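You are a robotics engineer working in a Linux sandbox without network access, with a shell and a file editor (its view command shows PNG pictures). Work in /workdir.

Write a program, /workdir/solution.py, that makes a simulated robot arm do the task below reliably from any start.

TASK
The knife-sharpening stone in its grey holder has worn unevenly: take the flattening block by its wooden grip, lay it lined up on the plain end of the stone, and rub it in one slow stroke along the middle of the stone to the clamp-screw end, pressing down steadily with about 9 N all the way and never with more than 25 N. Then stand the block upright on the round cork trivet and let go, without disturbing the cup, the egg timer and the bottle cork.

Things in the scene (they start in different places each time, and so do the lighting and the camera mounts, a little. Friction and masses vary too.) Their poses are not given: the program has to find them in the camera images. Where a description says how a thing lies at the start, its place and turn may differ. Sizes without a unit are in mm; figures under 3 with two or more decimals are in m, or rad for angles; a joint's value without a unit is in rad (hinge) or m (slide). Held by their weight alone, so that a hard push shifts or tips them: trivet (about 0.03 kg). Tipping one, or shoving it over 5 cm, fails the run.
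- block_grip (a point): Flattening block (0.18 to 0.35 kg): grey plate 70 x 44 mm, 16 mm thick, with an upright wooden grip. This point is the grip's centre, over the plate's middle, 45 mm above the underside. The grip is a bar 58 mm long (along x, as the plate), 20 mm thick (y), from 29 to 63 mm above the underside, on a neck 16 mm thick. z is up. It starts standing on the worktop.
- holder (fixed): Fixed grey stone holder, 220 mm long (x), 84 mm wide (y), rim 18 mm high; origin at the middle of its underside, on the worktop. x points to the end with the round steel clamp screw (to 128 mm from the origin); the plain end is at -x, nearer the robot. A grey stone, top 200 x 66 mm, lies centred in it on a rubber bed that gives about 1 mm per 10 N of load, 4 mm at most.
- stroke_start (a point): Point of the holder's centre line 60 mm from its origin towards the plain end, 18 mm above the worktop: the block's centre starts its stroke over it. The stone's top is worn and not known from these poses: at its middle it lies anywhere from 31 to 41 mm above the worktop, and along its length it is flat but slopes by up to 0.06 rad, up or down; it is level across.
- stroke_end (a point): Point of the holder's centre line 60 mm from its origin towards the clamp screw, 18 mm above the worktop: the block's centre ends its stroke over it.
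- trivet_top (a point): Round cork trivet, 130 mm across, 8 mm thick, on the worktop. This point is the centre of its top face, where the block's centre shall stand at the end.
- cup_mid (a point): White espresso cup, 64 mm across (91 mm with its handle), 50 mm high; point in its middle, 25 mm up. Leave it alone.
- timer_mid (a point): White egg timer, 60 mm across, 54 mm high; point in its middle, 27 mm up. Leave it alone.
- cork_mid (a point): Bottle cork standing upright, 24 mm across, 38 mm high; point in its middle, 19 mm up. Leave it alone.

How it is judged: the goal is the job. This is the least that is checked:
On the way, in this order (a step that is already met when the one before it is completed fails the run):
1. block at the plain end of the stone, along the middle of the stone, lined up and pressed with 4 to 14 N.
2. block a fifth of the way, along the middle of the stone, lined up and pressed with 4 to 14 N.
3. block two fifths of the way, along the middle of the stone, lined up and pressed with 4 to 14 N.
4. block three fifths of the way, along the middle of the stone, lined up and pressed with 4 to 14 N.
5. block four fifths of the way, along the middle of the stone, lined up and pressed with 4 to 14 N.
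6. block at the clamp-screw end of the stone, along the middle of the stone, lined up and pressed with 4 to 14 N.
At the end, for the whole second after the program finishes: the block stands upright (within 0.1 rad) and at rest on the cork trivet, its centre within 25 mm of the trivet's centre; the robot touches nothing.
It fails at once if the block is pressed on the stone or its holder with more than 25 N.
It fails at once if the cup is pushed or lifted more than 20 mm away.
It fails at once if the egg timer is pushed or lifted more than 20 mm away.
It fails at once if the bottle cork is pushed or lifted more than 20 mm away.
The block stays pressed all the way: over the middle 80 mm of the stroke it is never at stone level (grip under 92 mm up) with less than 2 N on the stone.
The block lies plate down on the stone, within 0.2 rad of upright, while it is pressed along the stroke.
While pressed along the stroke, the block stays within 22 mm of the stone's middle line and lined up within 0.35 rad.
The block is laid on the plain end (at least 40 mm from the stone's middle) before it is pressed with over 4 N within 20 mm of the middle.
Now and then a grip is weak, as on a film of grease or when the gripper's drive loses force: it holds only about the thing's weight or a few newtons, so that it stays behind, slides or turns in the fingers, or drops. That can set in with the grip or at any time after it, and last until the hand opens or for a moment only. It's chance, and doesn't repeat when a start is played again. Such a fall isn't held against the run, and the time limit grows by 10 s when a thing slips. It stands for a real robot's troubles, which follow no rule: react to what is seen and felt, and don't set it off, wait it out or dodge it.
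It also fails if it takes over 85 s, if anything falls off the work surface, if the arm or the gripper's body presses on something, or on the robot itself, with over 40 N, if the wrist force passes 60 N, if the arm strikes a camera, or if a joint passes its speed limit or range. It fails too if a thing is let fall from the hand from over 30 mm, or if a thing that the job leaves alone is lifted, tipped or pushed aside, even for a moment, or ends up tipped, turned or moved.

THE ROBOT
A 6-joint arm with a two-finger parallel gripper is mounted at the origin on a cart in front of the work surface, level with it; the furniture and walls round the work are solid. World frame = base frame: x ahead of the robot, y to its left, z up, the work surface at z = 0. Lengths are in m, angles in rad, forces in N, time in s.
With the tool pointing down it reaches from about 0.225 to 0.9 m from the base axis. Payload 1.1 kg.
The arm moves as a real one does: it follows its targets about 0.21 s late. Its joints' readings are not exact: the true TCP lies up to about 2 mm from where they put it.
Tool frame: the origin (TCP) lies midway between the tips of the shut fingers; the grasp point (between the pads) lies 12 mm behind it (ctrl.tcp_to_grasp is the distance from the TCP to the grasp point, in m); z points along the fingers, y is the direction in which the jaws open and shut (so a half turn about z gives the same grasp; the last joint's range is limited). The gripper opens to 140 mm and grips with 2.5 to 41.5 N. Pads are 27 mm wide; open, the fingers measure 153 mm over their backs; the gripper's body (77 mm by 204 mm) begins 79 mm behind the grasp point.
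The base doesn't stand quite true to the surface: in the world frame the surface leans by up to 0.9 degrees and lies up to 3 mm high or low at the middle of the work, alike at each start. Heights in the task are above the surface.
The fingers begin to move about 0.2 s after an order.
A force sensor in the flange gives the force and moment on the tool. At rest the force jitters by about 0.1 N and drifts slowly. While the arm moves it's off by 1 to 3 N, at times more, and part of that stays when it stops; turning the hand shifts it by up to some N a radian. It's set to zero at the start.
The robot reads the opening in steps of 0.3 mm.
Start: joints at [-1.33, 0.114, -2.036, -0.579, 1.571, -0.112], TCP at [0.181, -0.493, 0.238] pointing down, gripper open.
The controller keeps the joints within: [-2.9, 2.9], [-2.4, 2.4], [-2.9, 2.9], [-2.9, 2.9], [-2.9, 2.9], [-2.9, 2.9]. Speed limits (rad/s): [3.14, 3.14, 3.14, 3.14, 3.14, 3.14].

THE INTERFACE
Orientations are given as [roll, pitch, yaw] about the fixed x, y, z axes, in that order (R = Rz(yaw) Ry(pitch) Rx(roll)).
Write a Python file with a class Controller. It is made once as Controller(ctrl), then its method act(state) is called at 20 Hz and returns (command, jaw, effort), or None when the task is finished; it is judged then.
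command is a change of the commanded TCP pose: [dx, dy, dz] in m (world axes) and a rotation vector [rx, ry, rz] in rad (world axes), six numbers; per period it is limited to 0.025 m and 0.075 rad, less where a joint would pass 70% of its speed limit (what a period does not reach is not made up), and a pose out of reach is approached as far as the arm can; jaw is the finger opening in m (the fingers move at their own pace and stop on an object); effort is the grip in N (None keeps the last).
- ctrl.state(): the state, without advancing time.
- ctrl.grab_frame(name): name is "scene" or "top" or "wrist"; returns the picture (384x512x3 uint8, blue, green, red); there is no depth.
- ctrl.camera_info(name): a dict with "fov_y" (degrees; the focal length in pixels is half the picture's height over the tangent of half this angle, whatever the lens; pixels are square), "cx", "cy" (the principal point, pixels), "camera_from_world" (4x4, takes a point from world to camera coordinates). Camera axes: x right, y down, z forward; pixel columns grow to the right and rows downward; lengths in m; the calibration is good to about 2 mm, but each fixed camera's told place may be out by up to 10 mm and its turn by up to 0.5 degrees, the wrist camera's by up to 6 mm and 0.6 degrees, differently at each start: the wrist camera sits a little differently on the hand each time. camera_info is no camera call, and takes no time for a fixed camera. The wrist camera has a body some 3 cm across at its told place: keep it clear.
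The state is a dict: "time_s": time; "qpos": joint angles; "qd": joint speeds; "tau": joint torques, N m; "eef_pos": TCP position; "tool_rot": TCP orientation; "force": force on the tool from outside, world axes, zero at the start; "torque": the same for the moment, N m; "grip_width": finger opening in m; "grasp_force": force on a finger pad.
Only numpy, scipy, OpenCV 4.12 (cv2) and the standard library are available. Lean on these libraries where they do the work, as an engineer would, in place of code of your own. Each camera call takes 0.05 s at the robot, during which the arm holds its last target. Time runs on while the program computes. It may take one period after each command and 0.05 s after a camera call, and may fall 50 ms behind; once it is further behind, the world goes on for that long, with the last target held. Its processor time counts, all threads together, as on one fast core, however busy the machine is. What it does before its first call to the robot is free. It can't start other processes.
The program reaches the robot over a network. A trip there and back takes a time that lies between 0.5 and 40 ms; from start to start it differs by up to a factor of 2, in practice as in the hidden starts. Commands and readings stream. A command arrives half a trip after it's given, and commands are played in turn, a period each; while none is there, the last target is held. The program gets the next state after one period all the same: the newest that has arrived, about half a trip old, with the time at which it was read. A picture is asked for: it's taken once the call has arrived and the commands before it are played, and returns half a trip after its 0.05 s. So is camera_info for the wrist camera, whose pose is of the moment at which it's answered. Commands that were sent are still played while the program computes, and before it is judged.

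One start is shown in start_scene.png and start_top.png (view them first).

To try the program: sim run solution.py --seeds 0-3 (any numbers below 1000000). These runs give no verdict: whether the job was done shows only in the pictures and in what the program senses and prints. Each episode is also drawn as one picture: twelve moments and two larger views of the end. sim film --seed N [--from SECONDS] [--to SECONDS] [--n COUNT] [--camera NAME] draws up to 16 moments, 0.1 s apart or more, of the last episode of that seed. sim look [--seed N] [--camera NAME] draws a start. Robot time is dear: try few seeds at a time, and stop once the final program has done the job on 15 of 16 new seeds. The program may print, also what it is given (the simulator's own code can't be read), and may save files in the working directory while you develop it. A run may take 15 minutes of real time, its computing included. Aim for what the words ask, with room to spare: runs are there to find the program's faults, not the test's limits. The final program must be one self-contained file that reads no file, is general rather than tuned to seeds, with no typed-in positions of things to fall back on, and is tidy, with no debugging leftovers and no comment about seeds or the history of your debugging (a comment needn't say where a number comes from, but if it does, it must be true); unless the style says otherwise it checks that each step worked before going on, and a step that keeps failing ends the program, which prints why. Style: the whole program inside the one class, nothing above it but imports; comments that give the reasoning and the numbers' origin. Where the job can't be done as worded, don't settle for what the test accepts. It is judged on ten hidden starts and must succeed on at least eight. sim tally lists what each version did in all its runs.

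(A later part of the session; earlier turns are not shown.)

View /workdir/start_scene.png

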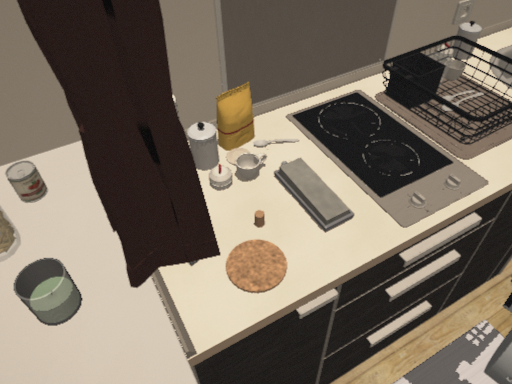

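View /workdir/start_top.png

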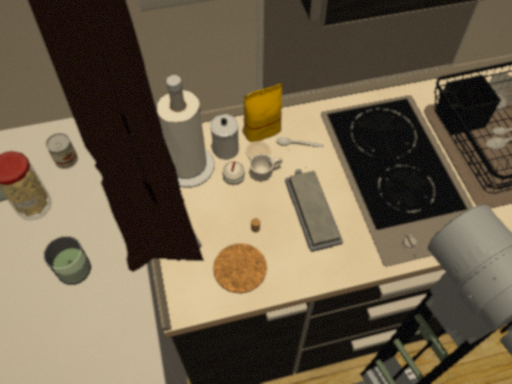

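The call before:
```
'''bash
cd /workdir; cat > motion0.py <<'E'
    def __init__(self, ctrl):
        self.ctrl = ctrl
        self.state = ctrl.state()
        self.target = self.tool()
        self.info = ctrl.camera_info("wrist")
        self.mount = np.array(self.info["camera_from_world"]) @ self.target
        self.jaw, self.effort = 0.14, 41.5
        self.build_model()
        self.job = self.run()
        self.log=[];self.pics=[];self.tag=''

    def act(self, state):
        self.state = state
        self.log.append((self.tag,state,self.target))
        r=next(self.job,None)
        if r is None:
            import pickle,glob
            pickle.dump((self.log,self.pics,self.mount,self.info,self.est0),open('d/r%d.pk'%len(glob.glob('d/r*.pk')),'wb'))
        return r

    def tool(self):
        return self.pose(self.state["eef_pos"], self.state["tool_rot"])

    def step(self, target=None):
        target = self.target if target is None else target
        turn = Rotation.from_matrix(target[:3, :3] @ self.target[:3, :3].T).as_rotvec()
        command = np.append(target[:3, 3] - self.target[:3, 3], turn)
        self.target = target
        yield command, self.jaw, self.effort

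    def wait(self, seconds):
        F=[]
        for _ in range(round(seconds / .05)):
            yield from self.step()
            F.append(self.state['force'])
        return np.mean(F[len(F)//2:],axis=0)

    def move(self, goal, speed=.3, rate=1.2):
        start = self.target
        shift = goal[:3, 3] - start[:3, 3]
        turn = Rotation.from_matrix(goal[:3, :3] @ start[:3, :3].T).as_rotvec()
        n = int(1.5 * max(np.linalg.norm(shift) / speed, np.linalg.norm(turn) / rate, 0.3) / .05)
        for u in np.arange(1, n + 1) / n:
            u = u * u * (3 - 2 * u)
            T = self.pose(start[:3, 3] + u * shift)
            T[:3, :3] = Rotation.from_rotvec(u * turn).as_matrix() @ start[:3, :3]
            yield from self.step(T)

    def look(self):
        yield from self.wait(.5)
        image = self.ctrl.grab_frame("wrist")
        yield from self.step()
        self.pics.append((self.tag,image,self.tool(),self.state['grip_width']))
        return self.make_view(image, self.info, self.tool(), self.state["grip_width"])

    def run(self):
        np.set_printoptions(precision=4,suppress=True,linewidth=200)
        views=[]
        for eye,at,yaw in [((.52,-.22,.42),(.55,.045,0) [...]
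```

View /workdir/m.png

```text
seed 12: ran (73.81 s, 0.75 s of it while the program computed)
  peaks (forces smoothed over 0.04 s; joint_speed as a share of its limit): {'wrist_N': 57.51, 'joint_speed': 0.55}
  printed:
    {'trivet': np.float64(0.9779642422993978), 'holder': np.float64(0.968116162771202), 'block': np.float64(0.9667962711660107)} {'mount': array([-0.0017,  0.0005, -0.0008, -0.0002, -0.0029, -0.0054]), 'table': array([-0.0002, -0.0131, -0.0058]), 'fringe': array([-0.5976, -0.3078]), 'trivet': array([0.5583, 0.0603]), 'holder': array([ 0.513 , -0.1065, -0.1858]), 'stone': array([0.0379, 0.0403]), 'block': array([ 0.6576,  0.2639, -0.    , -0.0006, -0.    ,  2.6372])}
    {'trivet': np.float64(0.9131679989042736), 'holder': np.float64(0.9593774477640787), 'block': np.float64(0.9588140487670899)} {'mount': array([-0.0008,  0.0006, -0.0026,  0.0003, -0.0052, -0.0129]), 'table': array([ 0.0004, -0.0127, -0.0055]), 'fringe': array([-0.7508, -0.3721]), 'trivet': array([0.558, 0.06 ]), 'holder': array([ 0.5121, -0.1057, -0.1925]), 'stone': array([0.0379, 0.0462]), 'block': array([ 0.6584,  0.2615, -0.    , -0.0002,  0.0001, -0.5098])}
    err [ 0.0002 -0.001   0.0009]
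    h0 -0.026269022997104038
    h1 -0.02544693321369347
    after [ 0.0556  0.1101 -0.2802]
    placed [ 0.0003  0.0003 -0.0256]
seed 12 drawn, picture: /workdir/pics/film_10_12.png
1 run
close 13.18 [657.94 262.03  25.11] [-0.29  0.17 -0.21] [-0.16 -0.03  0.35] [0.1  0.12 0.  ] 70.1 0.0
close 13.33 [658.11 262.09  25.16] [-0.12  0.22 -0.16] [-0.35  0.14  0.3 ] [0.11 0.12 0.  ] 70.1 0.0
close 13.48 [658.19 262.13  25.2 ] [-0.05  0.27 -0.12] [-0.52  0.01  0.33] [0.11 0.12 0.01] 53.2 0.0
close 13.63 [658.2  262.03  25.18] [-0.03  0.16 -0.13] [-4.36 -0.47  3.83] [-0.42  0.9  -0.15] 21.3 3.0
close 13.78 [658.27 262.16  25.19] [ 0.04  0.3  -0.12] [-0.54 -0.04  0.24] [0.1  0.15 0.01] 19.9 41.5
close 13.93 [658.27 262.16  25.18] [ 0.04  0.3  -0.13] [0.23 0.12 0.33] [0.14 0.1  0.03] 19.9 21.1
close 14.08 [658.28 262.16  25.19] [ 0.04  0.3  -0.13] [ 0.38  0.04 -0.07] [0.13 0.12 0.02] 19.9 20.9
close 14.23 [658.29 262.16  25.2 ] [ 0.05  0.3  -0.12] [0.08 0.08 0.24] [0.13 0.09 0.04] 19.9 20.9
close 14.38 [658.28 262.16  25.19] [ 0.04  0.3  -0.13] [0.13 0.33 0.26] [0.14 0.09 0.03] 19.9 20.9
close 14.53 [658.28 262.16  25.19] [ 0.04  0.3  -0.13] [ 0.26 -0.08  0.28] [0.14 0.08 0.02] 19.9 20.9
close 14.68 [658.29 262.17  25.2 ] [ 0.05  0.3  -0.12] [ 0.   -0.09  0.22] [0.13 0.09 0.03] 19.9 20.9
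close 14.83 [658.27 262.17  25.18] [ 0.03  0.3  -0.13] [0.11 0.12 0.25] [0.14 0.09 0.03] 19.9 20.9
lift 15.07 [658.29 262.16  25.2 ] [ 0.05  0.3  -1.9 ] [0.19 0.07 0.3 ] [0.14 0.1  0.02] 19.9 20.9
lift 15.22 [658.14 262.12  25.24] [ -0.1    0.26 -10.09] [ 0.08 -0.28 -1.68] [0.15 0.12 0.01] 19.9 20.9
lift 15.37 [657.97 262.03  30.08] [ -0.27   0.17 -17.97] [ 0.   -0.99 -2.72] [ 0.09  0.17 -0.01] 19.9 20.9
lift 15.52 [658.39 262.18  41.53] [  0.15   0.32 -21.28] [-0.39 -1.16 -2.12] [ 0.08  0.17 -0.  ] 19.9 20.9
lift 15.67 [658.3  262.18  55.36] [  0.06   0.32 -21.81] [-0.11 -0.92 -1.16] [0.18 0.13 0.  ] 19.7 20.9
lift 15.82 [658.51 262.2   70.17] [  0.27   0.34 -18.49] [-0.3  -0.86 -0.28] [ 0.12  0.15 -0.02] 3.0 0.0
lift 15.97 [658.6  262.22  82.86] [  0.36   0.36 -12.  ] [ 0.28 -0.45  0.29] [ 0.1   0.14 -0.02] 0.6 0.0
lift 16.12 [658.53 262.21  91.26] [ 0.29  0.35 -4.06] [-0.14 -0.59  0.39] [ 0.12  0.12 -0.01] 0.6 0.0
lift 16.27 [658.3  262.12  94.13] [ 0.07  0.25 -1.18] [ 0.35 -0.72  0.12] [ 0.11  0.15 -0.02] 0.6 0.0
lift 16.42 [658.09 262.05  94.49] [-0.15  0.18 -0.83] [ 0.28 -0.63 -0.26] [ 0.13  0.15 -0.02] 0.6 0.0
lift 16.65 [658.17 262.08  94.93] [-0.07  0.22 -0.38] [ 0.15 -0.55  0.01] [ 0.11  0.15 -0.01] 0.6 0.0
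tare 21.08 [451.45 -92.82  69.84] [0.06 0.25 0.04] [ 0.11 -0.67  0.21] [ 0.09  0.2  -0.02] 0.6 0.0
tare 21.23 [451.43 -92.83  69.77] [ 0.04  0.24 -0.03] [ 0.17 -0.68  0.01] [ 0.08  0.2  -0.02] 0.6 0.0
tare 21.38 [451.4  -92.8   69.71] [ 0.01  0.27 -0.08] [ 0.47 -0.71  0.3 ] [ 0.1   0.19 -0.03] 0.6 0.0
land 21.53 [451.4 -92.8  69.7] [-0.    0.27  0.13] [ 0.32 -0.65  0.11] [ 0.09  0.2  -0.01] 0.6 0.0
land 21.68 [451.41 -92.81  69.6 ] [-0.01  0.27  0.36] [ 0.16 -1.22  0.31] [ 0.1   0.2  -0.02] 0.6 0.0
land 21.83 [451.41 -92.8   69.29] [-0.03  0.28  0.38] [ 0.05 -0.66  0.28] [ 0.1   0.18 -0.01] 0.6 0.0
land 21.98 [451.41 -92.8   68.95] [-0.04  0.29  0.38] [ 0.16 -0.43  0.42] [ 0.1   0.2  -0.01] 0.6 0.0
land 22.13 [451.4  -92.82  68.61] [-0.07  0.28  0.37] [ 0.63 -0.4   0.3 ] [ 0.1   0.21 -0.02] 0.6 0.0
land 22.28 [451.42 -92.82  68.29] [-0.07  0.29  0.37] [-0.18 -0.52  0.2 ] [ 0.08  0.19 -0.01] 0.6 0.0
land 22.43 [451.41 -92.81  67.94] [-0.09  0.3   0.36] [ 0.29 -0.76  0.51] [ 0.09  0.19 -0.01] 0.6 0.0
land 22.58 [451.42 -92.81  67.62] [-0.09  0.31  0.37] [ 0.18 -0.78 -0.09] [ 0.1   0.2  -0.03] 0.6 0.0
land 22.73 [451.43 -92.82  67.28] [-0.11  0.31  0.37] [ 0.46 -0.93 -0.09] [ 0.11  0.19 -0.01] 0.6 0.0
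land 22.88 [451.42 -92.82  66.94] [-0.13  0.32  0.36] [ 0.3  -0.67  0.74] [ 0.11  0.18 -0.02] 0.6 0.0
land 23.03 [451.43 -92.81  66.6 ] [-0.14  0.33  0.34] [ 0.3  -0.98  0.56] [ 0.11  0.19 -0.01] 0.6 0.0
land 23.18 [451.42 -92.81  66.26] [-0.16  0.34  0.33] [ 0.11 -0.84  0.35] [ 0.11  0.19 -0.02] 0.6 0.0
land 23.33 [451.42 -92.81  65.92] [-0.18  0.34  0.32] [-0.09 -1.16  0.79] [ 0.12  0.19 -0.01] 0.6 0.0
land 23.48 [451.43 -92.82  65.61] [-0.18  0.35  0.32] [ 0.3  -0.91  0.05] [ 0.11  0.2  -0.01] 0.6 0.0
land 23.63 [451.42 -92.81  65.26] [-0.21  0.36  0.31] [ 0.07 -1.11  0.15] [ 0.09  0.2  -0.02] 0.6 0.0
land 23.78 [451.43 -92.81  64.93] [-0.22  0.37  0.31] [ 0.4  -0.74  0.13] [ 0.09  0.21 -0.03] 0.6 0.0
land 23.93 [451.41 -92.8   64.57] [-0.25  0.38  0.3 ] [ 0.85 -0.42  0.29] [ 0.08  0.22 -0.01] 0.6 0.0
land 24.08 [451.52 -92.85  64.28] [-0.17  0.34  0.34] [ 0.61 -0.72 -0.11] [ 0.08  0.22 -0.02] 0.6 0.0
land 24.23 [451.65 -92.89  63.99] [-0.05  0.31  0.4 ] [ 0.34 -0.19  0.05] [ 0.08  0.22 -0.03] 0.6 0.0
land 24.38 [451.69 -92.91  63.66] [-0.03  0.3   0.41] [ 0.41 -0.7   0.25] [ 0.09  0.2  -0.03] 0.6 0.0
land 24.53 [451.69 -93.02  63.33] [-0.04  0.19  0.4 ] [ 0.44 -0.75  0.58] [ 0.11  0.21 -0.02] 0.6 0.0
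land 24.68 [451.71 -93.02  62.99] [-0.05  0.2   0.39] [ 0.47 -0.71  0.6 ] [ 0.11  0.2  -0.02] 0.6 0.0
land 24.83 [451.72 -93.04  62.67] [-0.05  0.19  0.38] [ 0.48 -0.31  0.78] [ 0.11  0.2  -0.02] 0.6 0.0
land 24.98 [451.75 -93.04  62.35] [-0.04  0.2   0.38] [ 0.37 -0.28  0.61] [ 0.1   0.21 -0.02] 0.6 0.0
land 25.13 [451.76 -93.05  62.03] [-0.04  0.19  0.39] [ 0.64 -0.43  0.56] [ 0.1   0.2  -0.03] 0.6 0.0
land 25.28 [451.78 -93.06  61.71] [-0.04  0.19  0.4 ] [ 0.31 -0.65  0.2 ] [ 0.1   0.2  -0.02] 0.6 0.0
land 25.43 [451.8  -93.06  61.39] [-0.04  0.2   0.4 ] [ 0.02 -0.67  0.22] [ 0.11  0.19 -0.02] 0.6 0.0
land 25.58 [451.82 -93.07  61.05] [-0.03  0.2   0.4 ] [ 0.21 -0.4   0.36] [ 0.09  0.19 -0.01] 0.6 0.0
land 25.73 [451.83 -93.08  60.71] [-0.04  0.19  0.39] [ 0.11 -0.38  0.33] [ 0.09  0.17 -0.01] 0.6 0.0
land 25.88 [451.85 -93.08  60.39] [-0.03  0.2   0.39] [-0.06 -0.27  0.55] [ 0.09  0.18 -0.  ] 0.6 0.0
land 26.03 [451.86 -93.09  60.07] [-0.04  0.2   0.38] [-0.07 -0.26  0.61] [0.08 0.19 0.01] 0.6 0.0
land 26.18 [451.88 -93.1   59.74] [-0.04  0.19  0.38] [ 0.26 -0.23  0.83] [ 0.1   0.19 -0.02] 0.6 0.0
land 26.33 [451.91 -93.08  59.43] [-0.03  0.22  0.38] [ 0.23 -0.68  0.96] [ 0.12  0.2  -0.03] 0.6 0.0
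land 26.48 [451.92 -93.09  59.11] [-0.03  0.21  0.37] [ 0.51 -0.76  0.58] [ 0.11  0.2  -0.01] 0.6 0.0
land 26.63 [451.94 -93.11  58.8 ] [-0.03  0.2   0.38] [ 0.45 -0.66  0.88] [ 0.12  0.19 -0.03] 0.6 0.0
land 26.78 [451.95 -93.1   58.47] [-0.03  0.22  0.36] [ 0.27 -0.68  0.56] [ 0.12  0.2  -0.03] 0.6 0.0
land 26.93 [451.96 -93.11  58.17] [-0.04  0.22  0.37] [ 0.07 -0.75  0.54] [ 0.1   0.18 -0.02] 0.6 0.0
land 27.08 [451.98 -93.12  57.85] [-0.03  0.21  0.38] [ 0.32 -0.3   0.45] [ 0.09  0.18 -0.01] 0.6 0.0
land 27.23 [452.   -93.12  57.54] [-0.03  0.22  0.39] [ 0.34 -0.45  0.44] [ 0.08  0.2  -0.01] 0.6 0.0
land 27.38 [452.01 -93.12  57.21] [-0.04  0.23  0.39] [ 0.71 -0.35  0.55] [ 0.08  0.21 -0.02] 0.6 0.0
land 27.53 [452.04 -93.12  56.9 ] [-0.03  0.23  0.4 ] [ 0.31 -0.31  0.45] [ 0.1   0.19 -0.01] 0.6 0.0
land 27.68 [452.04 -93.13  56.56] [-0.04  0.23  0.39] [ 0.   -0.49  0.43] [ 0.09  0.19 -0.01] 0.6 0.0
land 27.83 [452.07 -93.14  56.24] [-0.03  0.23  0.39] [-0.02 -0.46  0.5 ] [ 0.09  0.2  -0.02] 0.6 0.0
land 27.98 [452.07 -93.15  55.91] [-0.04  0.23  0.39] [-0.04 -0.53  0.43] [ 0.1   0.19 -0.  ] 0.6 0.0
land 28.13 [452.1  -93.15  55.59] [-0.03  0.23  0.39] [ 0.44 -0.9   0.32] [ 0.11  0.19 -0.01] 0.6 0.0
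land 28.28 [452.11 -93.15  55.26] [-0.03  0.23  0.38] [ 0.27 -0.92  0.62] [ 0.1   0.19 -0.03] 0.6 0.0
land 28.43 [452.13 -93.16  54.94] [-0.04  0.24  0.38] [ 0.4  -0.67  0.7 ] [ 0.1   0.19 -0.02] 0.6 0.0
land 28.58 [452.15 -93.17  54.62] [-0.03  0.24  0.38] [ 0.58 -0.76  0.9 ] [ 0.11  0.2  -0.02] 0.6 0.0
land 28.73 [452.18 -93.16  54.3 ] [-0.02  0.24  0.38] [ 0.36 -0.79  0.64] [ 0.12  0.2  -0.02] 0.6 0.0
land 28.88 [452.19 -93.19  53.99] [-0.03  0.23  0.38] [ 0.48 -0.55  0.89] [ 0.12  0.2  -0.03] 0.6 0.0
land 29.03 [452.2  -93.18  53.68] [-0.02  0.24  0.38] [ 0.36 -0.81  0.95] [ 0.1   0.2  -0.03] 0.6 0.0
land 29.18 [452.21 -93.18  53.35] [-0.04  0.25  0.36] [ 0.6  -0.67  0.56] [ 0.1   0.19 -0.03] 0.6 0.0
land 29.33 [452.23 -93.19  53.04] [-0.03  0.25  0.37] [ 0.05 -0.69  0.64] [ 0.11  0.18 -0.01] 0.6 0.0
land 29.48 [452.24 -93.2   52.73] [-0.03  0.24  0.37] [-0.1  -0.54  0.45] [ 0.1   0.18 -0.01] 0.6 0.0
land 29.63 [452.29 -93.1   52.42] [-0.    0.35  0.39] [ 0.26 -0.45  0.22] [ 0.09  0.18 -0.02] 0.6 0.0
land 29.78 [452.3  -93.09  52.09] [-0.01  0.36  0.38] [ 0.2  -0.8   0.55] [ 0.09  0.19 -0.  ] 0.6 0.0
land 29.93 [452.31 -93.13  51.77] [-0.01  0.33  0.39] [ 0.3  -1.04  0.3 ] [ 0.11  0.19 -0.01] 0.6 0.0
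land 30.08 [452.32 -93.12  51.44] [-0.02  0.35  0.39] [ 0.17 -0.46  0.14] [ 0.11  0.19 -0.02] 0.6 0.0
land 30.23 [452.34 -93.13  51.12] [-0.02  0.35  0.4 ] [ 0.23 -0.59 -0.05] [ 0.09  0.19 -0.01] 0.6 0.0
land 30.38 [452.37 -93.15  50.79] [-0.01  0.33  0.42] [ 0.05 -0.73  0.25] [ 0.1   0.19 -0.02] 0.6 0.0
land 30.53 [452.39 -93.15  50.45] [-0.01  0.34  0.41] [-0.05 -0.9   0.26] [ 0.1   0.19 -0.01] 0.6 0.0
land 30.68 [452.39 -93.15  50.1 ] [-0.02  0.35  0.39] [ 0.25 -0.34  0.47] [ 0.11  0.17 -0.01] 0.6 0.0
land 30.83 [452.42 -93.16  49.78] [-0.01  0.35  0.4 ] [-0.05 -0.12  0.1 ] [0.1  0.17 0.  ] 0.6 0.0
land 30.98 [452.43 -93.18  49.44] [-0.01  0.34  0.4 ] [-0.16 -0.22  0.28] [ 0.08  0.18 -0.01] 0.6 0.0
land 31.13 [452.45 -93.17  49.11] [-0.01  0.36  0.4 ] [ 0.2  -0.28  0.41] [ 0.09  0.19 -0.01] 0.6 0.0
land 31.28 [452.47 -93.18  48.79] [-0.01  0.35  0.4 ] [ 0.26 -0.39  0.31] [ 0.1   0.19 -0.01] 0.6 0.0
land 31.43 [452.48 -93.19  48.45] [-0.01  0.35  0.39] [ 0.38 -0.66  0.76] [ 0.1   0.2  -0.01] 0.6 0.0
land 31.58 [452.5  -93.19  48.13] [-0.01  0.35  0.39] [-0.38 -0.88  0.46] [ 0.1   0.18 -0.01] 0.6 0.0
land 31.73 [452.52 -93.2   47.8 ] [-0.01  0.35  0.39] [ 0.34 -0.98  0.43] [ 0.11  0.19 -0.02] 0.6 0.0
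land 31.88 [452.52 -93.2   47.47] [-0.02  0.36  0.38] [ 0.17 -0.83  0.65] [ 0.11  0.2  -0.02] 0.6 0.0
land 32.03 [452.56 -93.21  47.17] [0.   0.35 0.4 ] [ 0.38 -0.91  0.81] [ 0.12  0.18 -0.02] 0.6 0.0
land 32.18 [452.57 -93.21  46.84] [-0.01  0.36  0.38] [ 0.38 -0.7   0.6 ] [ 0.11  0.19 -0.02] 0.6 0.0
land 32.33 [452.57 -93.21  46.51] [-0.02  0.37  0.36] [ 0.45 -1.03  0.6 ] [ 0.12  0.18 -0.03] 0.6 0.0
land 32.48 [452.6  -93.23  46.21] [-0.01  0.35  0.38] [ 0.41 -0.99  0.3 ] [ 0.11  0.2  -0.01] 0.6 0.0
land 32.63 [452.62 -93.23  45.89] [-0.01  0.36  0.4 ] [ 0.32 -0.46  0.4 ] [ 0.11  0.2  -0.03] 0.6 0.0
land 32.78 [452.62 -93.24  45.55] [-0.02  0.36  0.4 ] [ 0.31 -0.89  0.66] [ 0.1   0.2  -0.01] 0.6 0.0
land 32.93 [452.65 -93.24  45.23] [-0.01  0.36  0.39] [ 0.24 -0.81  0.5 ] [ 0.09  0.19 -0.02] 0.6 0.0
land 33.08 [452.66 -93.24  44.89] [-0.01  0.37  0.39] [ 0.02 -1.21  0.59] [ 0.13  0.19 -0.02] 0.6 0.0
land 33.23 [452.68 -93.25  44.56] [-0.01  0.37  0.39] [ 0.04 -1.1   0.13] [ 0.11  0.2  -0.02] 0.6 0.0
land 33.38 [452.68 -93.32  44.25] [-0.02  0.31  0.41] [ 0.1  -1.09  0.35] [ 0.1   0.2  -0.01] 0.6 0.0
land 33.53 [452.68 -93.41  43.91] [-0.04  0.22  0.4 ] [ 0.4  -0.98  0.66] [ 0.11  0.2  -0.01] 0.6 0.0
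land 33.68 [452.7  -93.42  43.58] [-0.04  0.22  0.4 ] [ 0.14 -0.8   0.33] [ 0.1   0.19 -0.02] 0.6 0.0
land 33.83 [452.71 -93.42  43.24] [-0.05  0.23  0.4 ] [ 0.32 -0.85  0.31] [ 0.1   0.2  -0.01] 0.6 0.0
land 33.98 [452.74 -93.43  42.92] [-0.04  0.22  0.41] [ 0.5  -0.71  0.47] [ 0.1   0.21 -0.02] 0.6 0.0
land 34.13 [452.75 -93.44  42.58] [-0.04  0.22  0.4 ] [ 0.64 -0.33  0.7 ] [ 0.1   0.21 -0.03] 0.6 0.0
land 34.28 [452.76 -93.45  42.24] [-0.05  0.22  0.38] [ 0.42 -0.69  0.38] [ 0.1   0.19 -0.02] 0.6 0.0
land 34.43 [452.77 -93.45  41.92] [-0.05  0.23  0.38] [ 0.19 -0.78  0.39] [ 0.12  0.19 -0.02] 0.6 0.0
land 34.58 [452.8  -93.45  41.6 ] [-0.04  0.24  0.39] [ 0.43 -1.08  0.25] [ 0.1   0.2  -0.01] 0.6 0.0
land 34.73 [452.81 -93.43  41.27] [-0.04  0.26  0.38] [ 0.64 -1.19  0.48] [ 0.12  0.21 -0.04] 0.6 0.0
land 34.88 [452.84 -93.46  40.96] [-0.03  0.24  0.4 ] [ 0.49 -1.1   0.05] [ 0.12  0.21 -0.04] 0.6 0.0
land 35.03 [452.85 -93.46  40.62] [-0.04  0.25  0.38] [ 0.68 -0.89  0.63] [ 0.12  0.19 -0.01] 0.6 0.0
land 35.18 [452.87 -93.45  40.29] [-0.03  0.26  0.38] [ 0.55 -0.77  0.41] [ 0.11  0.2  -0.02] 0.6 0.0
land 35.33 [452.89 -93.47  40.02] [-0.03  0.25  0.43] [ 0.16 -1.12  0.89] [ 0.12  0.24 -0.01] 0.6 0.3
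land 35.48 [452.89 -93.46  39.74] [-0.05  0.26  0.44] [-0.35 -0.51  1.48] [ 0.13  0.32 -0.02] 0.6 0.7
land 35.63 [452.89 -93.47  39.44] [-0.07  0.26  0.41] [-0.82 -0.82  2.42] [ 0.14  0.38 -0.02] 0.6 1.1
land 35.78 [452.87 -93.46  39.16] [-0.09  0.28  0.36] [-1.46 -0.35  3.88] [ 0.17  0.46 -0.03] 0.6 1.5
land 35.93 [452.89 -93.47  38.92] [-0.09  0.27  0.31] [-1.89 -0.33  4.29] [ 0.17  0.53 -0.03] 0.6 1.9
land 36.08 [452.86 -93.47  38.68] [-0.12  0.27  0.23] [-2.34 -0.24  5.08] [ 0.18  0.6  -0.01] 0.6 2.3
land 36.23 [452.86 -93.47  38.49] [-0.13  0.27  0.19] [-2.69 -0.38  5.52] [ 0.19  0.66 -0.04] 0.6 2.6
land 36.38 [452.85 -93.47  38.33] [-0.15  0.28  0.15] [-3.25  0.25  5.84] [ 0.19  0.71 -0.02] 0.6 2.8
land 36.53 [452.85 -93.47  38.22] [-0.15  0.28  0.15] [-3.28  0.24  6.65] [ 0.21  0.74 -0.03] 0.6 3.0
land 36.68 [452.86 -93.47  38.13] [-0.15  0.28  0.14] [-3.48  0.25  6.61] [ 0.22  0.77 -0.01] 0.6 3.2
land 36.83 [452.85 -93.46  38.05] [-0.16  0.29  0.15] [-3.64  0.25  6.84] [ 0.23  0.81 -0.04] 0.6 3.3
land 36.98 [452.84 -93.47  37.97] [-0.18  0.29  0.15] [-3.54  0.31  6.85] [ 0.22  0.83 -0.04] 0.6 3.4
land 37.13 [452.84 -93.46  37.91] [-0.18  0.29  0.16] [-3.76  0.55  7.58] [ 0.22  0.85 -0.03] 0.6 3.5
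land 37.28 [452.84 -93.47  37.86] [-0.18  0.29  0.16] [-4.01  0.27  7.35] [ 0.23  0.87 -0.04] 0.6 3.6
land 37.43 [452.84 -93.46  37.81] [-0.19  0.3   0.17] [-4.11  0.11  7.73] [ 0.25  0.88 -0.03] 0.6 3.8
land 37.58 [452.85 -93.48  37.79] [-0.17  0.28  0.19] [-4.63  0.1   8.49] [ 0.28  0.93 -0.03] 0.6 4.0
< truncated lines 147-207 >
...3.63  1.04 -0.49] [-8.58  0.91  7.89] [ 0.38  1.61 -0.01] 0.6 4.1
stroke 46.88 [ 531.19 -108.61   43.39] [-3.59  1.02 -0.47] [-8.47  1.36  8.26] [ 0.35  1.61 -0.02] 0.6 4.1
stroke 47.03 [ 532.67 -108.88   43.44] [-3.58  1.03 -0.47] [-8.46  1.06  7.61] [ 0.36  1.6  -0.01] 0.6 4.1
stroke 47.18 [ 534.15 -109.18   43.5 ] [-3.58  1.02 -0.45] [-8.63  1.13  7.2 ] [ 0.36  1.59 -0.01] 0.6 4.1
stroke 47.33 [ 535.64 -109.46   43.57] [-3.56  1.03 -0.43] [-8.27  1.48  7.76] [ 0.36  1.61 -0.02] 0.6 4.1
stroke 47.48 [ 537.1  -109.76   43.61] [-3.57  1.01 -0.46] [-8.49  0.97  7.98] [ 0.37  1.6  -0.01] 0.6 4.1
stroke 47.63 [ 538.6  -110.06   43.68] [-3.55  1.   -0.44] [-8.43  0.67  8.19] [ 0.39  1.63 -0.04] 0.6 4.1
stroke 47.78 [ 540.08 -110.34   43.74] [-3.53  1.01 -0.45] [-8.73  0.52  8.18] [ 0.39  1.58 -0.02] 0.6 4.0
stroke 47.93 [ 541.58 -110.63   43.81] [-3.5   1.   -0.44] [-8.79  0.84  7.86] [ 0.37  1.54 -0.01] 0.6 4.0
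stroke 48.08 [ 543.1  -110.93   43.89] [-3.45  0.99 -0.4 ] [-8.3   1.67  7.74] [ 0.35  1.54 -0.01] 0.6 3.9
stroke 48.23 [ 544.6  -111.22   43.96] [-3.43  0.98 -0.38] [-8.38  1.29  7.6 ] [ 0.35  1.52 -0.01] 0.6 3.9
stroke 48.38 [ 546.08 -111.51   44.  ] [-3.42  0.98 -0.39] [-8.22  1.32  7.86] [ 0.35  1.5  -0.01] 0.6 3.9
stroke 48.53 [ 547.58 -111.81   44.07] [-3.39  0.97 -0.36] [-7.9   0.92  7.83] [ 0.36  1.5  -0.03] 0.6 3.8
stroke 48.68 [ 549.07 -112.09   44.12] [-3.38  0.97 -0.36] [-8.27  1.22  7.97] [ 0.37  1.5  -0.02] 0.6 3.8
stroke 48.83 [ 550.54 -112.38   44.17] [-3.37  0.97 -0.36] [-7.97  0.58  7.45] [ 0.37  1.5  -0.02] 0.6 3.8
stroke 48.98 [ 552.05 -112.67   44.23] [-3.34  0.97 -0.34] [-8.44  1.55  8.01] [ 0.35  1.46 -0.01] 0.6 3.8
stroke 49.13 [ 553.53 -112.96   44.27] [-3.33  0.96 -0.33] [-7.48  1.26  7.42] [ 0.34  1.48 -0.03] 0.6 3.8
stroke 49.28 [ 555.03 -113.26   44.32] [-3.31  0.95 -0.32] [-7.61  1.22  7.7 ] [ 0.34  1.47 -0.01] 0.6 3.7
stroke 49.43 [ 556.5  -113.55   44.36] [-3.31  0.95 -0.31] [-7.39  1.42  7.55] [ 0.32  1.49 -0.03] 0.6 3.7
stroke 49.58 [ 558.   -113.85   44.42] [-3.28  0.94 -0.28] [-8.33  1.09  7.06] [ 0.34  1.47 -0.  ] 0.6 3.7
stroke 49.73 [ 559.46 -114.13   44.44] [-3.29  0.94 -0.29] [-8.33  1.19  7.85] [ 0.36  1.48 -0.03] 0.6 3.7
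stroke 49.88 [ 560.96 -114.41   44.49] [-3.27  0.94 -0.29] [-7.61  1.1   7.1 ] [ 0.36  1.48 -0.02] 0.6 3.8
stroke 50.03 [ 562.45 -114.71   44.54] [-3.25  0.93 -0.27] [-7.78  1.06  7.  ] [ 0.31  1.46 -0.01] 0.6 3.7
stroke 50.18 [ 563.93 -115.     44.57] [-3.24  0.93 -0.25] [-7.84  1.43  7.16] [ 0.32  1.45 -0.01] 0.6 3.7
stroke 50.33 [ 565.43 -115.29   44.61] [-3.22  0.93 -0.23] [-7.32  1.07  6.93] [ 0.34  1.45 -0.02] 0.6 3.7
stroke 50.48 [ 566.91 -115.59   44.64] [-3.21  0.92 -0.23] [-7.34  0.97  7.27] [ 0.35  1.46 -0.02] 0.6 3.7
end 50.63 [ 568.39 -115.88   44.68] [-2.22  0.72 -0.2 ] [-7.65  0.85  7.56] [ 0.34  1.46 -0.02] 0.6 3.7
end 50.78 [ 569.38 -116.06   44.7 ] [-1.23  0.54 -0.17] [-8.08  1.03  7.59] [ 0.35  1.43 -0.  ] 0.6 3.7
end 50.93 [ 569.57 -116.1    44.65] [-1.04  0.51 -0.23] [-8.1   1.05  7.69] [0.36 1.49 0.  ] 0.6 3.8
end 51.17 [ 569.57 -116.1    44.62] [-1.04  0.5  -0.25] [-8.67  0.95  7.63] [ 0.36  1.5  -0.  ] 0.6 3.8
end 51.32 [ 569.57 -116.09   44.61] [-1.02  0.5  -0.63] [-8.67  0.83  7.73] [ 0.37  1.51 -0.01] 0.6 3.8
end 51.47 [ 569.55 -116.09   44.57] [-0.98  0.48 -1.71] [-8.1   0.76  7.92] [0.35 1.45 0.  ] 0.6 3.9
end 51.62 [ 569.5  -116.09   44.72] [-0.96  0.45 -3.17] [-7.63  0.7   7.42] [0.31 1.33 0.  ] 0.6 3.6
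end 51.77 [ 569.58 -116.08   45.76] [-0.77  0.41 -4.21] [-3.92 -0.17  3.33] [ 0.22  0.78 -0.02] 0.6 1.7
end 51.92 [ 570.49 -116.36   48.07] [ 0.27  0.08 -4.36] [ 0.04 -0.48 -0.02] [ 0.09  0.19 -0.02] 0.6 0.0
end 52.07 [ 570.83 -116.45   51.  ] [ 0.75 -0.07 -4.16] [-0.25 -0.42 -0.41] [ 0.07  0.19 -0.  ] 0.6 0.0
end 52.22 [ 571.03 -116.49   54.07] [ 1.09 -0.17 -4.01] [ 0.01 -0.49 -0.19] [ 0.08  0.17 -0.02] 0.6 0.0
end 52.37 [ 570.45 -116.29   56.7 ] [ 0.67 -0.04 -4.37] [ 0.25 -0.95 -0.55] [ 0.09  0.2  -0.02] 0.6 0.0
end 52.52 [ 570.07 -116.09   59.51] [ 0.43  0.1  -4.54] [ 0.26 -0.64 -0.35] [ 0.09  0.21 -0.01] 0.6 0.0
end 52.67 [ 569.81 -115.9    62.42] [ 0.33  0.22 -4.5 ] [-0.29 -0.72  0.16] [ 0.07  0.2  -0.  ] 0.6 0.0
end 52.82 [ 569.63 -115.85   65.32] [ 0.27  0.21 -4.26] [ 0.11 -0.49 -0.13] [ 0.07  0.21 -0.01] 0.6 0.0
end 52.97 [ 569.47 -115.8    68.05] [ 0.24  0.21 -3.87] [ 0.37 -0.94  0.07] [ 0.09  0.21 -0.02] 0.6 0.0
end 53.12 [ 569.33 -115.75   70.54] [ 0.19  0.22 -3.31] [ 0.58 -0.72  0.3 ] [ 0.09  0.18 -0.01] 0.6 0.0
end 53.27 [ 569.22 -115.72   72.68] [ 0.16  0.23 -2.6 ] [ 0.19 -0.75 -0.59] [ 0.07  0.2  -0.01] 0.6 0.0
end 53.42 [ 569.12 -115.68   74.35] [ 0.1   0.25 -1.76] [ 0.19 -0.86 -0.54] [ 0.08  0.2  -0.03] 0.6 0.0
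end 53.57 [ 569.07 -115.66   75.48] [ 0.05  0.26 -0.79] [ 0.19 -0.55 -0.22] [ 0.09  0.2  -0.01] 0.6 0.0
end 53.72 [ 569.03 -115.64   75.98] [ 0.02  0.28 -0.3 ] [ 0.06 -0.53 -0.19] [ 0.07  0.2  -0.01] 0.6 0.0
end 53.87 [ 568.99 -115.64   76.06] [-0.02  0.28 -0.21] [ 0.48 -0.45  0.04] [ 0.09  0.2  -0.03] 0.6 0.0
end 54.02 [ 568.99 -115.64   76.11] [-0.02  0.28 -0.16] [ 0.5  -0.79 -0.24] [ 0.09  0.21 -0.02] 0.6 0.0
end 54.17 [ 568.99 -115.63   76.12] [-0.02  0.3  -0.15] [ 0.4  -0.79 -0.18] [ 0.08  0.2  -0.02] 0.6 0.0
end 54.32 [ 569.   -115.65   76.14] [-0.02  0.28 -0.13] [ 0.4  -0.62 -0.15] [ 0.08  0.2  -0.02] 0.6 0.0
end 54.47 [ 569.   -115.64   76.15] [-0.01  0.28 -0.12] [ 0.51 -0.73 -0.12] [ 0.08  0.21 -0.03] 0.6 0.0
place 58.45 [557.69  60.72  41.24] [-0.09  0.26  0.16] [ 0.41 -0.66  0.52] [ 0.07  0.17 -0.01] 0.6 0.0
place 58.60 [557.68  60.73  41.08] [-0.09  0.27  0.46] [ 0.29 -0.77  0.04] [ 0.07  0.16 -0.02] 0.6 0.0
place 58.75 [557.64  60.73  40.66] [-0.14  0.27  0.49] [ 0.12 -0.65  0.18] [ 0.06  0.17 -0.01] 0.6 0.0
place 58.90 [557.62  60.73  40.2 ] [-0.16  0.27  0.48] [ 0.06 -0.47  0.14] [ 0.06  0.17 -0.01] 0.6 0.0
place 59.05 [557.6   60.73  39.76] [-0.18  0.27  0.49] [ 0.4  -0.59  0.19] [ 0.06  0.17 -0.02] 0.6 0.0
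place 59.20 [557.56  60.73  39.28] [-0.21  0.27  0.46] [ 0.7  -0.79  0.62] [ 0.06  0.17 -0.02] 0.6 0.0
place 59.35 [557.54  60.73  38.83] [-0.24  0.27  0.46] [ 0.23 -0.78  0.37] [ 0.08  0.17 -0.03] 0.6 0.0
place 59.50 [557.53  60.73  38.37] [-0.25  0.27  0.45] [ 0.52 -0.8   0.52] [ 0.08  0.19 -0.02] 0.6 0.0
place 59.65 [557.73  60.72  38.04] [-0.04  0.26  0.57] [ 0.55 -1.1   0.52] [ 0.1   0.17 -0.02] 0.6 0.0
place 59.80 [557.74  60.73  37.58] [-0.03  0.28  0.56] [ 0.5  -1.    0.91] [ 0.09  0.18 -0.03] 0.6 0.0
place 59.95 [557.76  60.73  37.15] [-0.01  0.27  0.58] [ 0.75 -0.65  0.7 ] [ 0.07  0.19 -0.02] 0.6 0.0
place 60.10 [557.75  60.72  36.69] [-0.03  0.27  0.57] [ 0.22 -0.83 -0.07] [ 0.07  0.18 -0.02] 0.6 0.0
place 60.25 [557.76  60.73  36.25] [-0.02  0.27  0.58] [ 0.7 -1.1  0.6] [ 0.07  0.17 -0.01] 0.6 0.0
place 60.40 [557.76  60.73  35.8 ] [-0.01  0.27  0.58] [ 0.49 -0.58  0.26] [ 0.05  0.16 -0.02] 0.6 0.0
place 60.55 [557.78  60.73  35.35] [0.   0.28 0.58] [ 0.53 -0.65  0.28] [ 0.07  0.16 -0.02] 0.6 0.0
place 60.70 [557.77  60.74  34.9 ] [-0.    0.29  0.58] [ 0.21 -0.81  0.14] [ 0.06  0.16 -0.01] 0.6 0.0
place 60.85 [557.77  60.74  34.46] [-0.    0.28  0.59] [ 0.22 -1.17  0.18] [ 0.07  0.17 -0.02] 0.6 0.0
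place 61.00 [557.76  60.73  34.  ] [-0.01  0.27  0.58] [ 0.42 -0.8   0.21] [ 0.07  0.16 -0.02] 0.6 0.0
place 61.15 [557.77  60.72  33.54] [-0.01  0.27  0.57] [ 0.52 -0.91 -0.  ] [ 0.07  0.16 -0.02] 0.6 0.0
place 61.30 [557.77  60.72  33.1 ] [-0.01  0.26  0.58] [ 0.47 -0.78  0.56] [ 0.07  0.18 -0.02] 0.6 0.0
place 61.45 [557.77  60.73  32.65] [-0.01  0.28  0.58] [ 0.6  -0.4   0.79] [ 0.06  0.18 -0.03] 0.6 0.0
place 61.60 [557.78  60.72  32.21] [0.   0.27 0.59] [ 0.68 -0.93  0.39] [ 0.08  0.19 -0.02] 0.6 0.0
place 61.75 [557.78  60.72  31.76] [0.   0.27 0.59] [ 0.59 -0.81  0.05] [ 0.07  0.19 -0.02] 0.6 0.0
place 61.90 [557.78  60.73  31.31] [0.01 0.27 0.59] [ 0.43 -0.88  0.71] [ 0.08  0.18 -0.02] 0.6 0.0
place 62.05 [557.77  60.72  30.86] [0.   0.27 0.59] [ 0.34 -0.89  0.2 ] [ 0.07  0.17 -0.02] 0.6 0.0
place 62.20 [557.77  60.73  30.4 ] [-0.    0.27  0.58] [ 0.49 -0.92  0.51] [ 0.06  0.17 -0.02] 0.6 0.0
place 62.35 [557.76  60.73  29.93] [-0.01  0.28  0.56] [ 0.66 -0.65  0.44] [ 0.05  0.18 -0.02] 0.6 0.0
place 62.50 [557.77  60.73  29.51] [-0.01  0.27  0.59] [ 0.79 -0.59  0.46] [ 0.06  0.18 -0.03] 0.6 0.0
place 62.65 [557.76  60.73  29.05] [-0.01  0.27  0.58] [ 0.57 -0.45  0.72] [ 0.06  0.19 -0.03] 0.6 0.0
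place 62.80 [557.76  60.73  28.6 ] [-0.01  0.27  0.58] [ 0.6  -0.71  0.58] [ 0.06  0.19 -0.03] 0.6 0.0
place 62.95 [557.76  60.73  28.15] [-0.01  0.28  0.58] [ 0.42 -0.65  0.2 ] [ 0.07  0.17 -0.02] 0.6 0.0
place 63.10 [557.76  60.73  27.7 ] [-0.01  0.28  0.58] [ 0.08 -0.87  0.75] [ 0.07  0.17 -0.02] 0.6 0.0
place 63.25 [557.76  60.73  27.24] [-0.01  0.27  0.57] [ 0.4  -0.54  0.49] [0.06 0.16 0.  ] 0.6 0.0
place 63.40 [557.77  60.73  26.81] [-0.    0.28  0.59] [ 0.41 -0.83  0.53] [ 0.09  0.17 -0.01] 0.6 0.0
place 63.55 [557.75  60.73  26.34] [-0.02  0.27  0.57] [ 0.85 -0.77  0.67] [ 0.09  0.18 -0.03] 0.6 0.0
place 63.70 [557.77  60.72  25.9 ] [-0.01  0.27  0.58] [-0.04 -0.49  0.78] [ 0.07  0.18 -0.02] 0.6 0.0
place 63.85 [557.76  60.73  25.45] [-0.01  0.28  0.58] [ 0.85 -0.91  1.15] [ 0.08  0.19 -0.02] 0.6 0.0
place 64.00 [557.76  60.72  24.99] [-0.01  0.26  0.57] [ 0.58 -0.63  0.53] [ 0.09  0.18 -0.01] 0.6 0.0
place 64.15 [557.77  60.71  24.56] [-0.01  0.26  0.59] [ 0.67 -0.46  0.84] [ 0.08  0.19 -0.02] 0.6 0.0
place 64.30 [557.76  60.73  24.09] [-0.02  0.27  0.57] [ 0.74 -0.82  0.59] [ 0.08  0.19 -0.03] 0.6 0.0
place 64.45 [557.77  60.72  23.66] [-0.    0.26  0.59] [ 0.9  -0.96  0.42] [ 0.08  0.18 -0.02] 0.6 0.0
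place 64.60 [557.77  60.73  23.2 ] [-0.    0.27  0.58] [ 0.97 -0.72  0.6 ] [ 0.06  0.18 -0.03] 0.6 0.0
place 64.75 [557.77  60.73  22.75] [-0.    0.27  0.58] [ 0.39 -0.6   0.32] [ 0.07  0.18 -0.01] 0.6 0.0
place 64.90 [557.75  60.73  22.29] [-0.02  0.27  0.57] [ 0.28 -0.54  0.56] [ 0.07  0.17 -0.01] 0.6 0.0
place 65.05 [557.77  60.73  21.85] [-0.    0.27  0.58] [ 0.24 -0.63  0.21] [ 0.06  0.16 -0.01] 0.6 0.0
place 65.20 [557.76  60.73  21.39] [-0.01  0.27  0.57] [ 0.35 -0.83  0.29] [ 0.07  0.17 -0.01] 0.6 0.0
place 65.35 [557.76  60.74  20.95] [-0.01  0.28  0.58] [ 0.42 -0.78  0.13] [ 0.06  0.16 -0.01] 0.6 0.0
place 65.50 [557.76  60.72  20.5 ] [-0.01  0.27  0.58] [ 0.29 -1.2   0.48] [ 0.08  0.17 -0.02] 0.6 0.0
place 65.65 [557.77  60.72  20.05] [-0.    0.27  0.58] [ 0.66 -0.76  0.51] [ 0.06  0.19 -0.03] 0.6 0.0
place 65.80 [557.77  60.72  19.6 ] [-0.01  0.27  0.58] [ 0.49 -0.74  0.73] [ 0.06  0.17 -0.02] 0.6 0.0
place 65.95 [557.76  60.73  19.15] [-0.02  0.28  0.58] [ 0.39 -0.97  0.78] [ 0.1   0.16 -0.01] 0.6 0.0
place 66.10 [557.77  60.73  18.69] [-0.01  0.28  0.57] [ 0.27 -1.09  0.66] [ 0.09  0.18 -0.02] 0.6 0.0
place 66.25 [557.77  60.74  18.25] [-0.    0.28  0.58] [ 0.77 -0.52  0.63] [ 0.06  0.19 -0.03] 0.6 0.0
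place 66.40 [557.77  60.74  17.81] [-0.    0.28  0.59] [ 0.39 -0.47  0.28] [ 0.07  0.18 -0.02] 0.6 0.0
place 66.55 [557.76  60.73  17.35] [-0.01  0.27  0.58] [ 0.4  -0.74  0.43] [ 0.05  0.17 -0.01] 0.6 0.0
place 66.70 [557.76  60.72  16.9 ] [-0.02  0.27  0.58] [ 0.51 -0.74  0.17] [ 0.07  0.18 -0.03] 0.6 0.0
place 66.85 [557.76  60.73  16.46] [-0.01  0.28  0.59] [ 0.36 -0.5   0.34] [ 0.07  0.17 -0.01] 0.6 0.0
place 67.00 [557.77  60.73  16.  ] [-0.    0.28  0.58] [ 0.04 -0.95  0.56] [ 0.07  0.16 -0.01] 0.6 0.0
place 67.15 [557.77  60.72  15.56] [-0.    0.26  0.59] [ 0.3  -1.17  0.65] [ 0.09  0.18 -0.03] 0.6 0.0
place 67.30 [557.78  60.74  15.11] [0.   0.28 0.59] [ 0.   -1.24  0.65] [ 0.09  0.15 -0.02] 0.6 0.0
place 67.45 [557.76  60.73  14.66] [-0.01  0.27  0.59] [ 0.28 -0.83  0.58] [ 0.07  0.17 -0.01] 0.6 0.0
place 67.60 [557.77  60.72  14.21] [-0.    0.26  0.59] [ 0.61 -0.62  0.42] [ 0.06  0.18 -0.02] 0.6 0.0
place 67.75 [557.77  60.72  13.75] [-0.    0.27  0.58] [ 0.47 -0.49 -0.01] [ 0.06  0.17 -0.01] 0.6 0.0
place 67.90 [557.76  60.72  13.3 ] [-0.01  0.26  0.58] [ 0.7  -0.45  0.15] [ 0.07  0.18 -0.03] 0.6 0.0
place 68.05 [557.76  60.72  12.85] [-0.01  0.26  0.58] [ 0.81 -0.6   0.12] [ 0.08  0.19 -0.04] 0.6 0.0
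place 68.20 [557.77  60.73  12.4 ] [-0.    0.27  0.58] [ 0.92 -0.69  0.61] [ 0.07  0.18 -0.03] 0.6 0.0
place 68.35 [557.76  60.73  11.95] [-0.02  0.27  0.58] [ 0.67 -1.09  0.36] [ 0.08  0.18 -0.03] 0.6 0.0
place 68.50 [557.76  60.74  11.5 ] [-0.01  0.29  0.58] [ 0.68 -1.08  0.25] [ 0.08  0.18 -0.02] 0.6 0.0
place 68.65 [557.76  60.75  11.05] [-0.02  0.29  0.58] [ 0.85 -0.96  0.11] [ 0.09  0.19 -0.03] 0.6 0.0
place 68.80 [557.76  60.76  10.6 ] [-0.01  0.3   0.58] [ 0.28 -0.99  0.12] [ 0.07  0.18 -0.03] 0.6 0.0
place 68.95 [557.8   60.74  10.19] [0.03 0.28 0.62] [ 0.34 -0.94  0.75] [ 0.06  0.18 -0.01] 0.6 0.2
place 69.10 [557.92  60.75   9.94] [0.15 0.29 0.82] [-0.12 -0.95  2.22] [ 0.08  0.26 -0.01] 0.6 1.0
open 69.25 [558.13  60.75   9.75] [0.35 0.3  0.93] [-0.74 -1.09  4.23] [ 0.08  0.34 -0.03] 0.6 2.0
open 69.40 [558.32  60.75   9.61] [0.54 0.3  0.79] [-1.6  -1.1   6.38] [ 0.06  0.4  -0.02] 0.6 3.0
open 69.55 [558.82  60.78   9.71] [1.04 0.32 0.89] [ 0.38 -0.51  4.84] [0.11 0.01 0.01] 17.2 2.3
open 69.70 [558.85  60.77   9.65] [1.08 0.32 0.83] [ 0.69 -0.24  5.88] [ 0.1  -0.03 -0.  ] 49.0 2.7
open 69.94 [558.85  60.75   9.64] [1.08 0.3  0.82] [ 0.37 -0.68  5.75] [ 0.02 -0.04 -0.02] 69.8 2.7
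open 70.09 [558.85  60.77   9.65] [1.07 0.31 0.83] [ 0.33 -0.42  5.61] [ 0.08 -0.06 -0.  ] 69.8 2.7
open 70.24 [558.86  60.77   9.66] [ 1.09  0.31 -0.33] [ 0.37 -0.48  5.45] [ 0.09 -0.05 -0.  ] 70.1 2.7
open 70.39 [558.84  60.74   9.73] [ 1.06  0.29 -5.91] [ 1.02 -0.46  3.26] [ 0.06 -0.05 -0.01] 70.1 1.7
open 70.54 [557.4   60.74  11.6 ] [ -0.38   0.29 -13.54] [ 1.21 -0.9  -0.61] [ 0.04  0.19 -0.02] 70.1 0.0
open 70.69 [557.48  60.74  19.73] [ -0.29   0.28 -17.79] [ 0.33 -0.98 -0.61] [ 0.04  0.18 -0.02] 70.1 0.0
open 70.84 [557.8   60.74  31.16] [  0.02   0.29 -20.67] [ 0.72 -1.26 -0.32] [ 0.06  0.16 -0.01] 70.1 0.0
open 70.99 [557.93  60.75  44.57] [  0.16   0.29 -22.52] [-0.01 -0.4   0.65] [ 0.06  0.18 -0.01] 70.1 0.0
open 71.14 [557.89  60.76  59.19] [  0.12   0.3  -23.17] [ 0.66 -0.41 -1.17] [ 0.05  0.19 -0.03] 70.1 0.0
open 71.29 [557.07  60.74  73.79] [ -0.7    0.28 -22.88] [ 0.29 -1.09 -0.75] [ 0.07  0.19 -0.02] 70.1 0.0
open 71.44 [557.4   60.74  88.61] [ -0.37   0.29 -20.44] [ 0.25 -1.35 -0.55] [ 0.03  0.17 -0.02] 70.1 0.0
open 71.59 [557.74  60.75 102.08] [ -0.03   0.29 -16.47] [-0.26 -0.94 -0.43] [ 0.03  0.18 -0.02] 70.1 0.0
open 71.74 [557.84  60.74 113.03] [  0.07   0.29 -11.18] [ 0.34 -0.47  0.08] [ 0.03  0.16 -0.01] 70.1 0.0
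open 71.89 [557.86  60.76 120.58] [ 0.08  0.3  -4.79] [ 0.73 -0.82 -0.12] [ 0.05  0.18 -0.04] 70.1 0.0
open 72.04 [557.8   60.75 123.99] [ 0.03  0.3  -1.38] [ 0.68 -0.19 -0.01] [ 0.03  0.16 -0.02] 70.1 0.0
open 72.19 [557.63  60.76 124.62] [-0.14  0.3  -0.75] [ 0.59 -0.56 -0.15] [ 0.04  0.19 -0.03] 70.1 0.0
open 72.34 [557.64  60.75 124.87] [-0.13  0.3  -0.5 ] [ 0.42 -0.69 -0.45] [ 0.05  0.17 -0.02] 70.1 0.0
```

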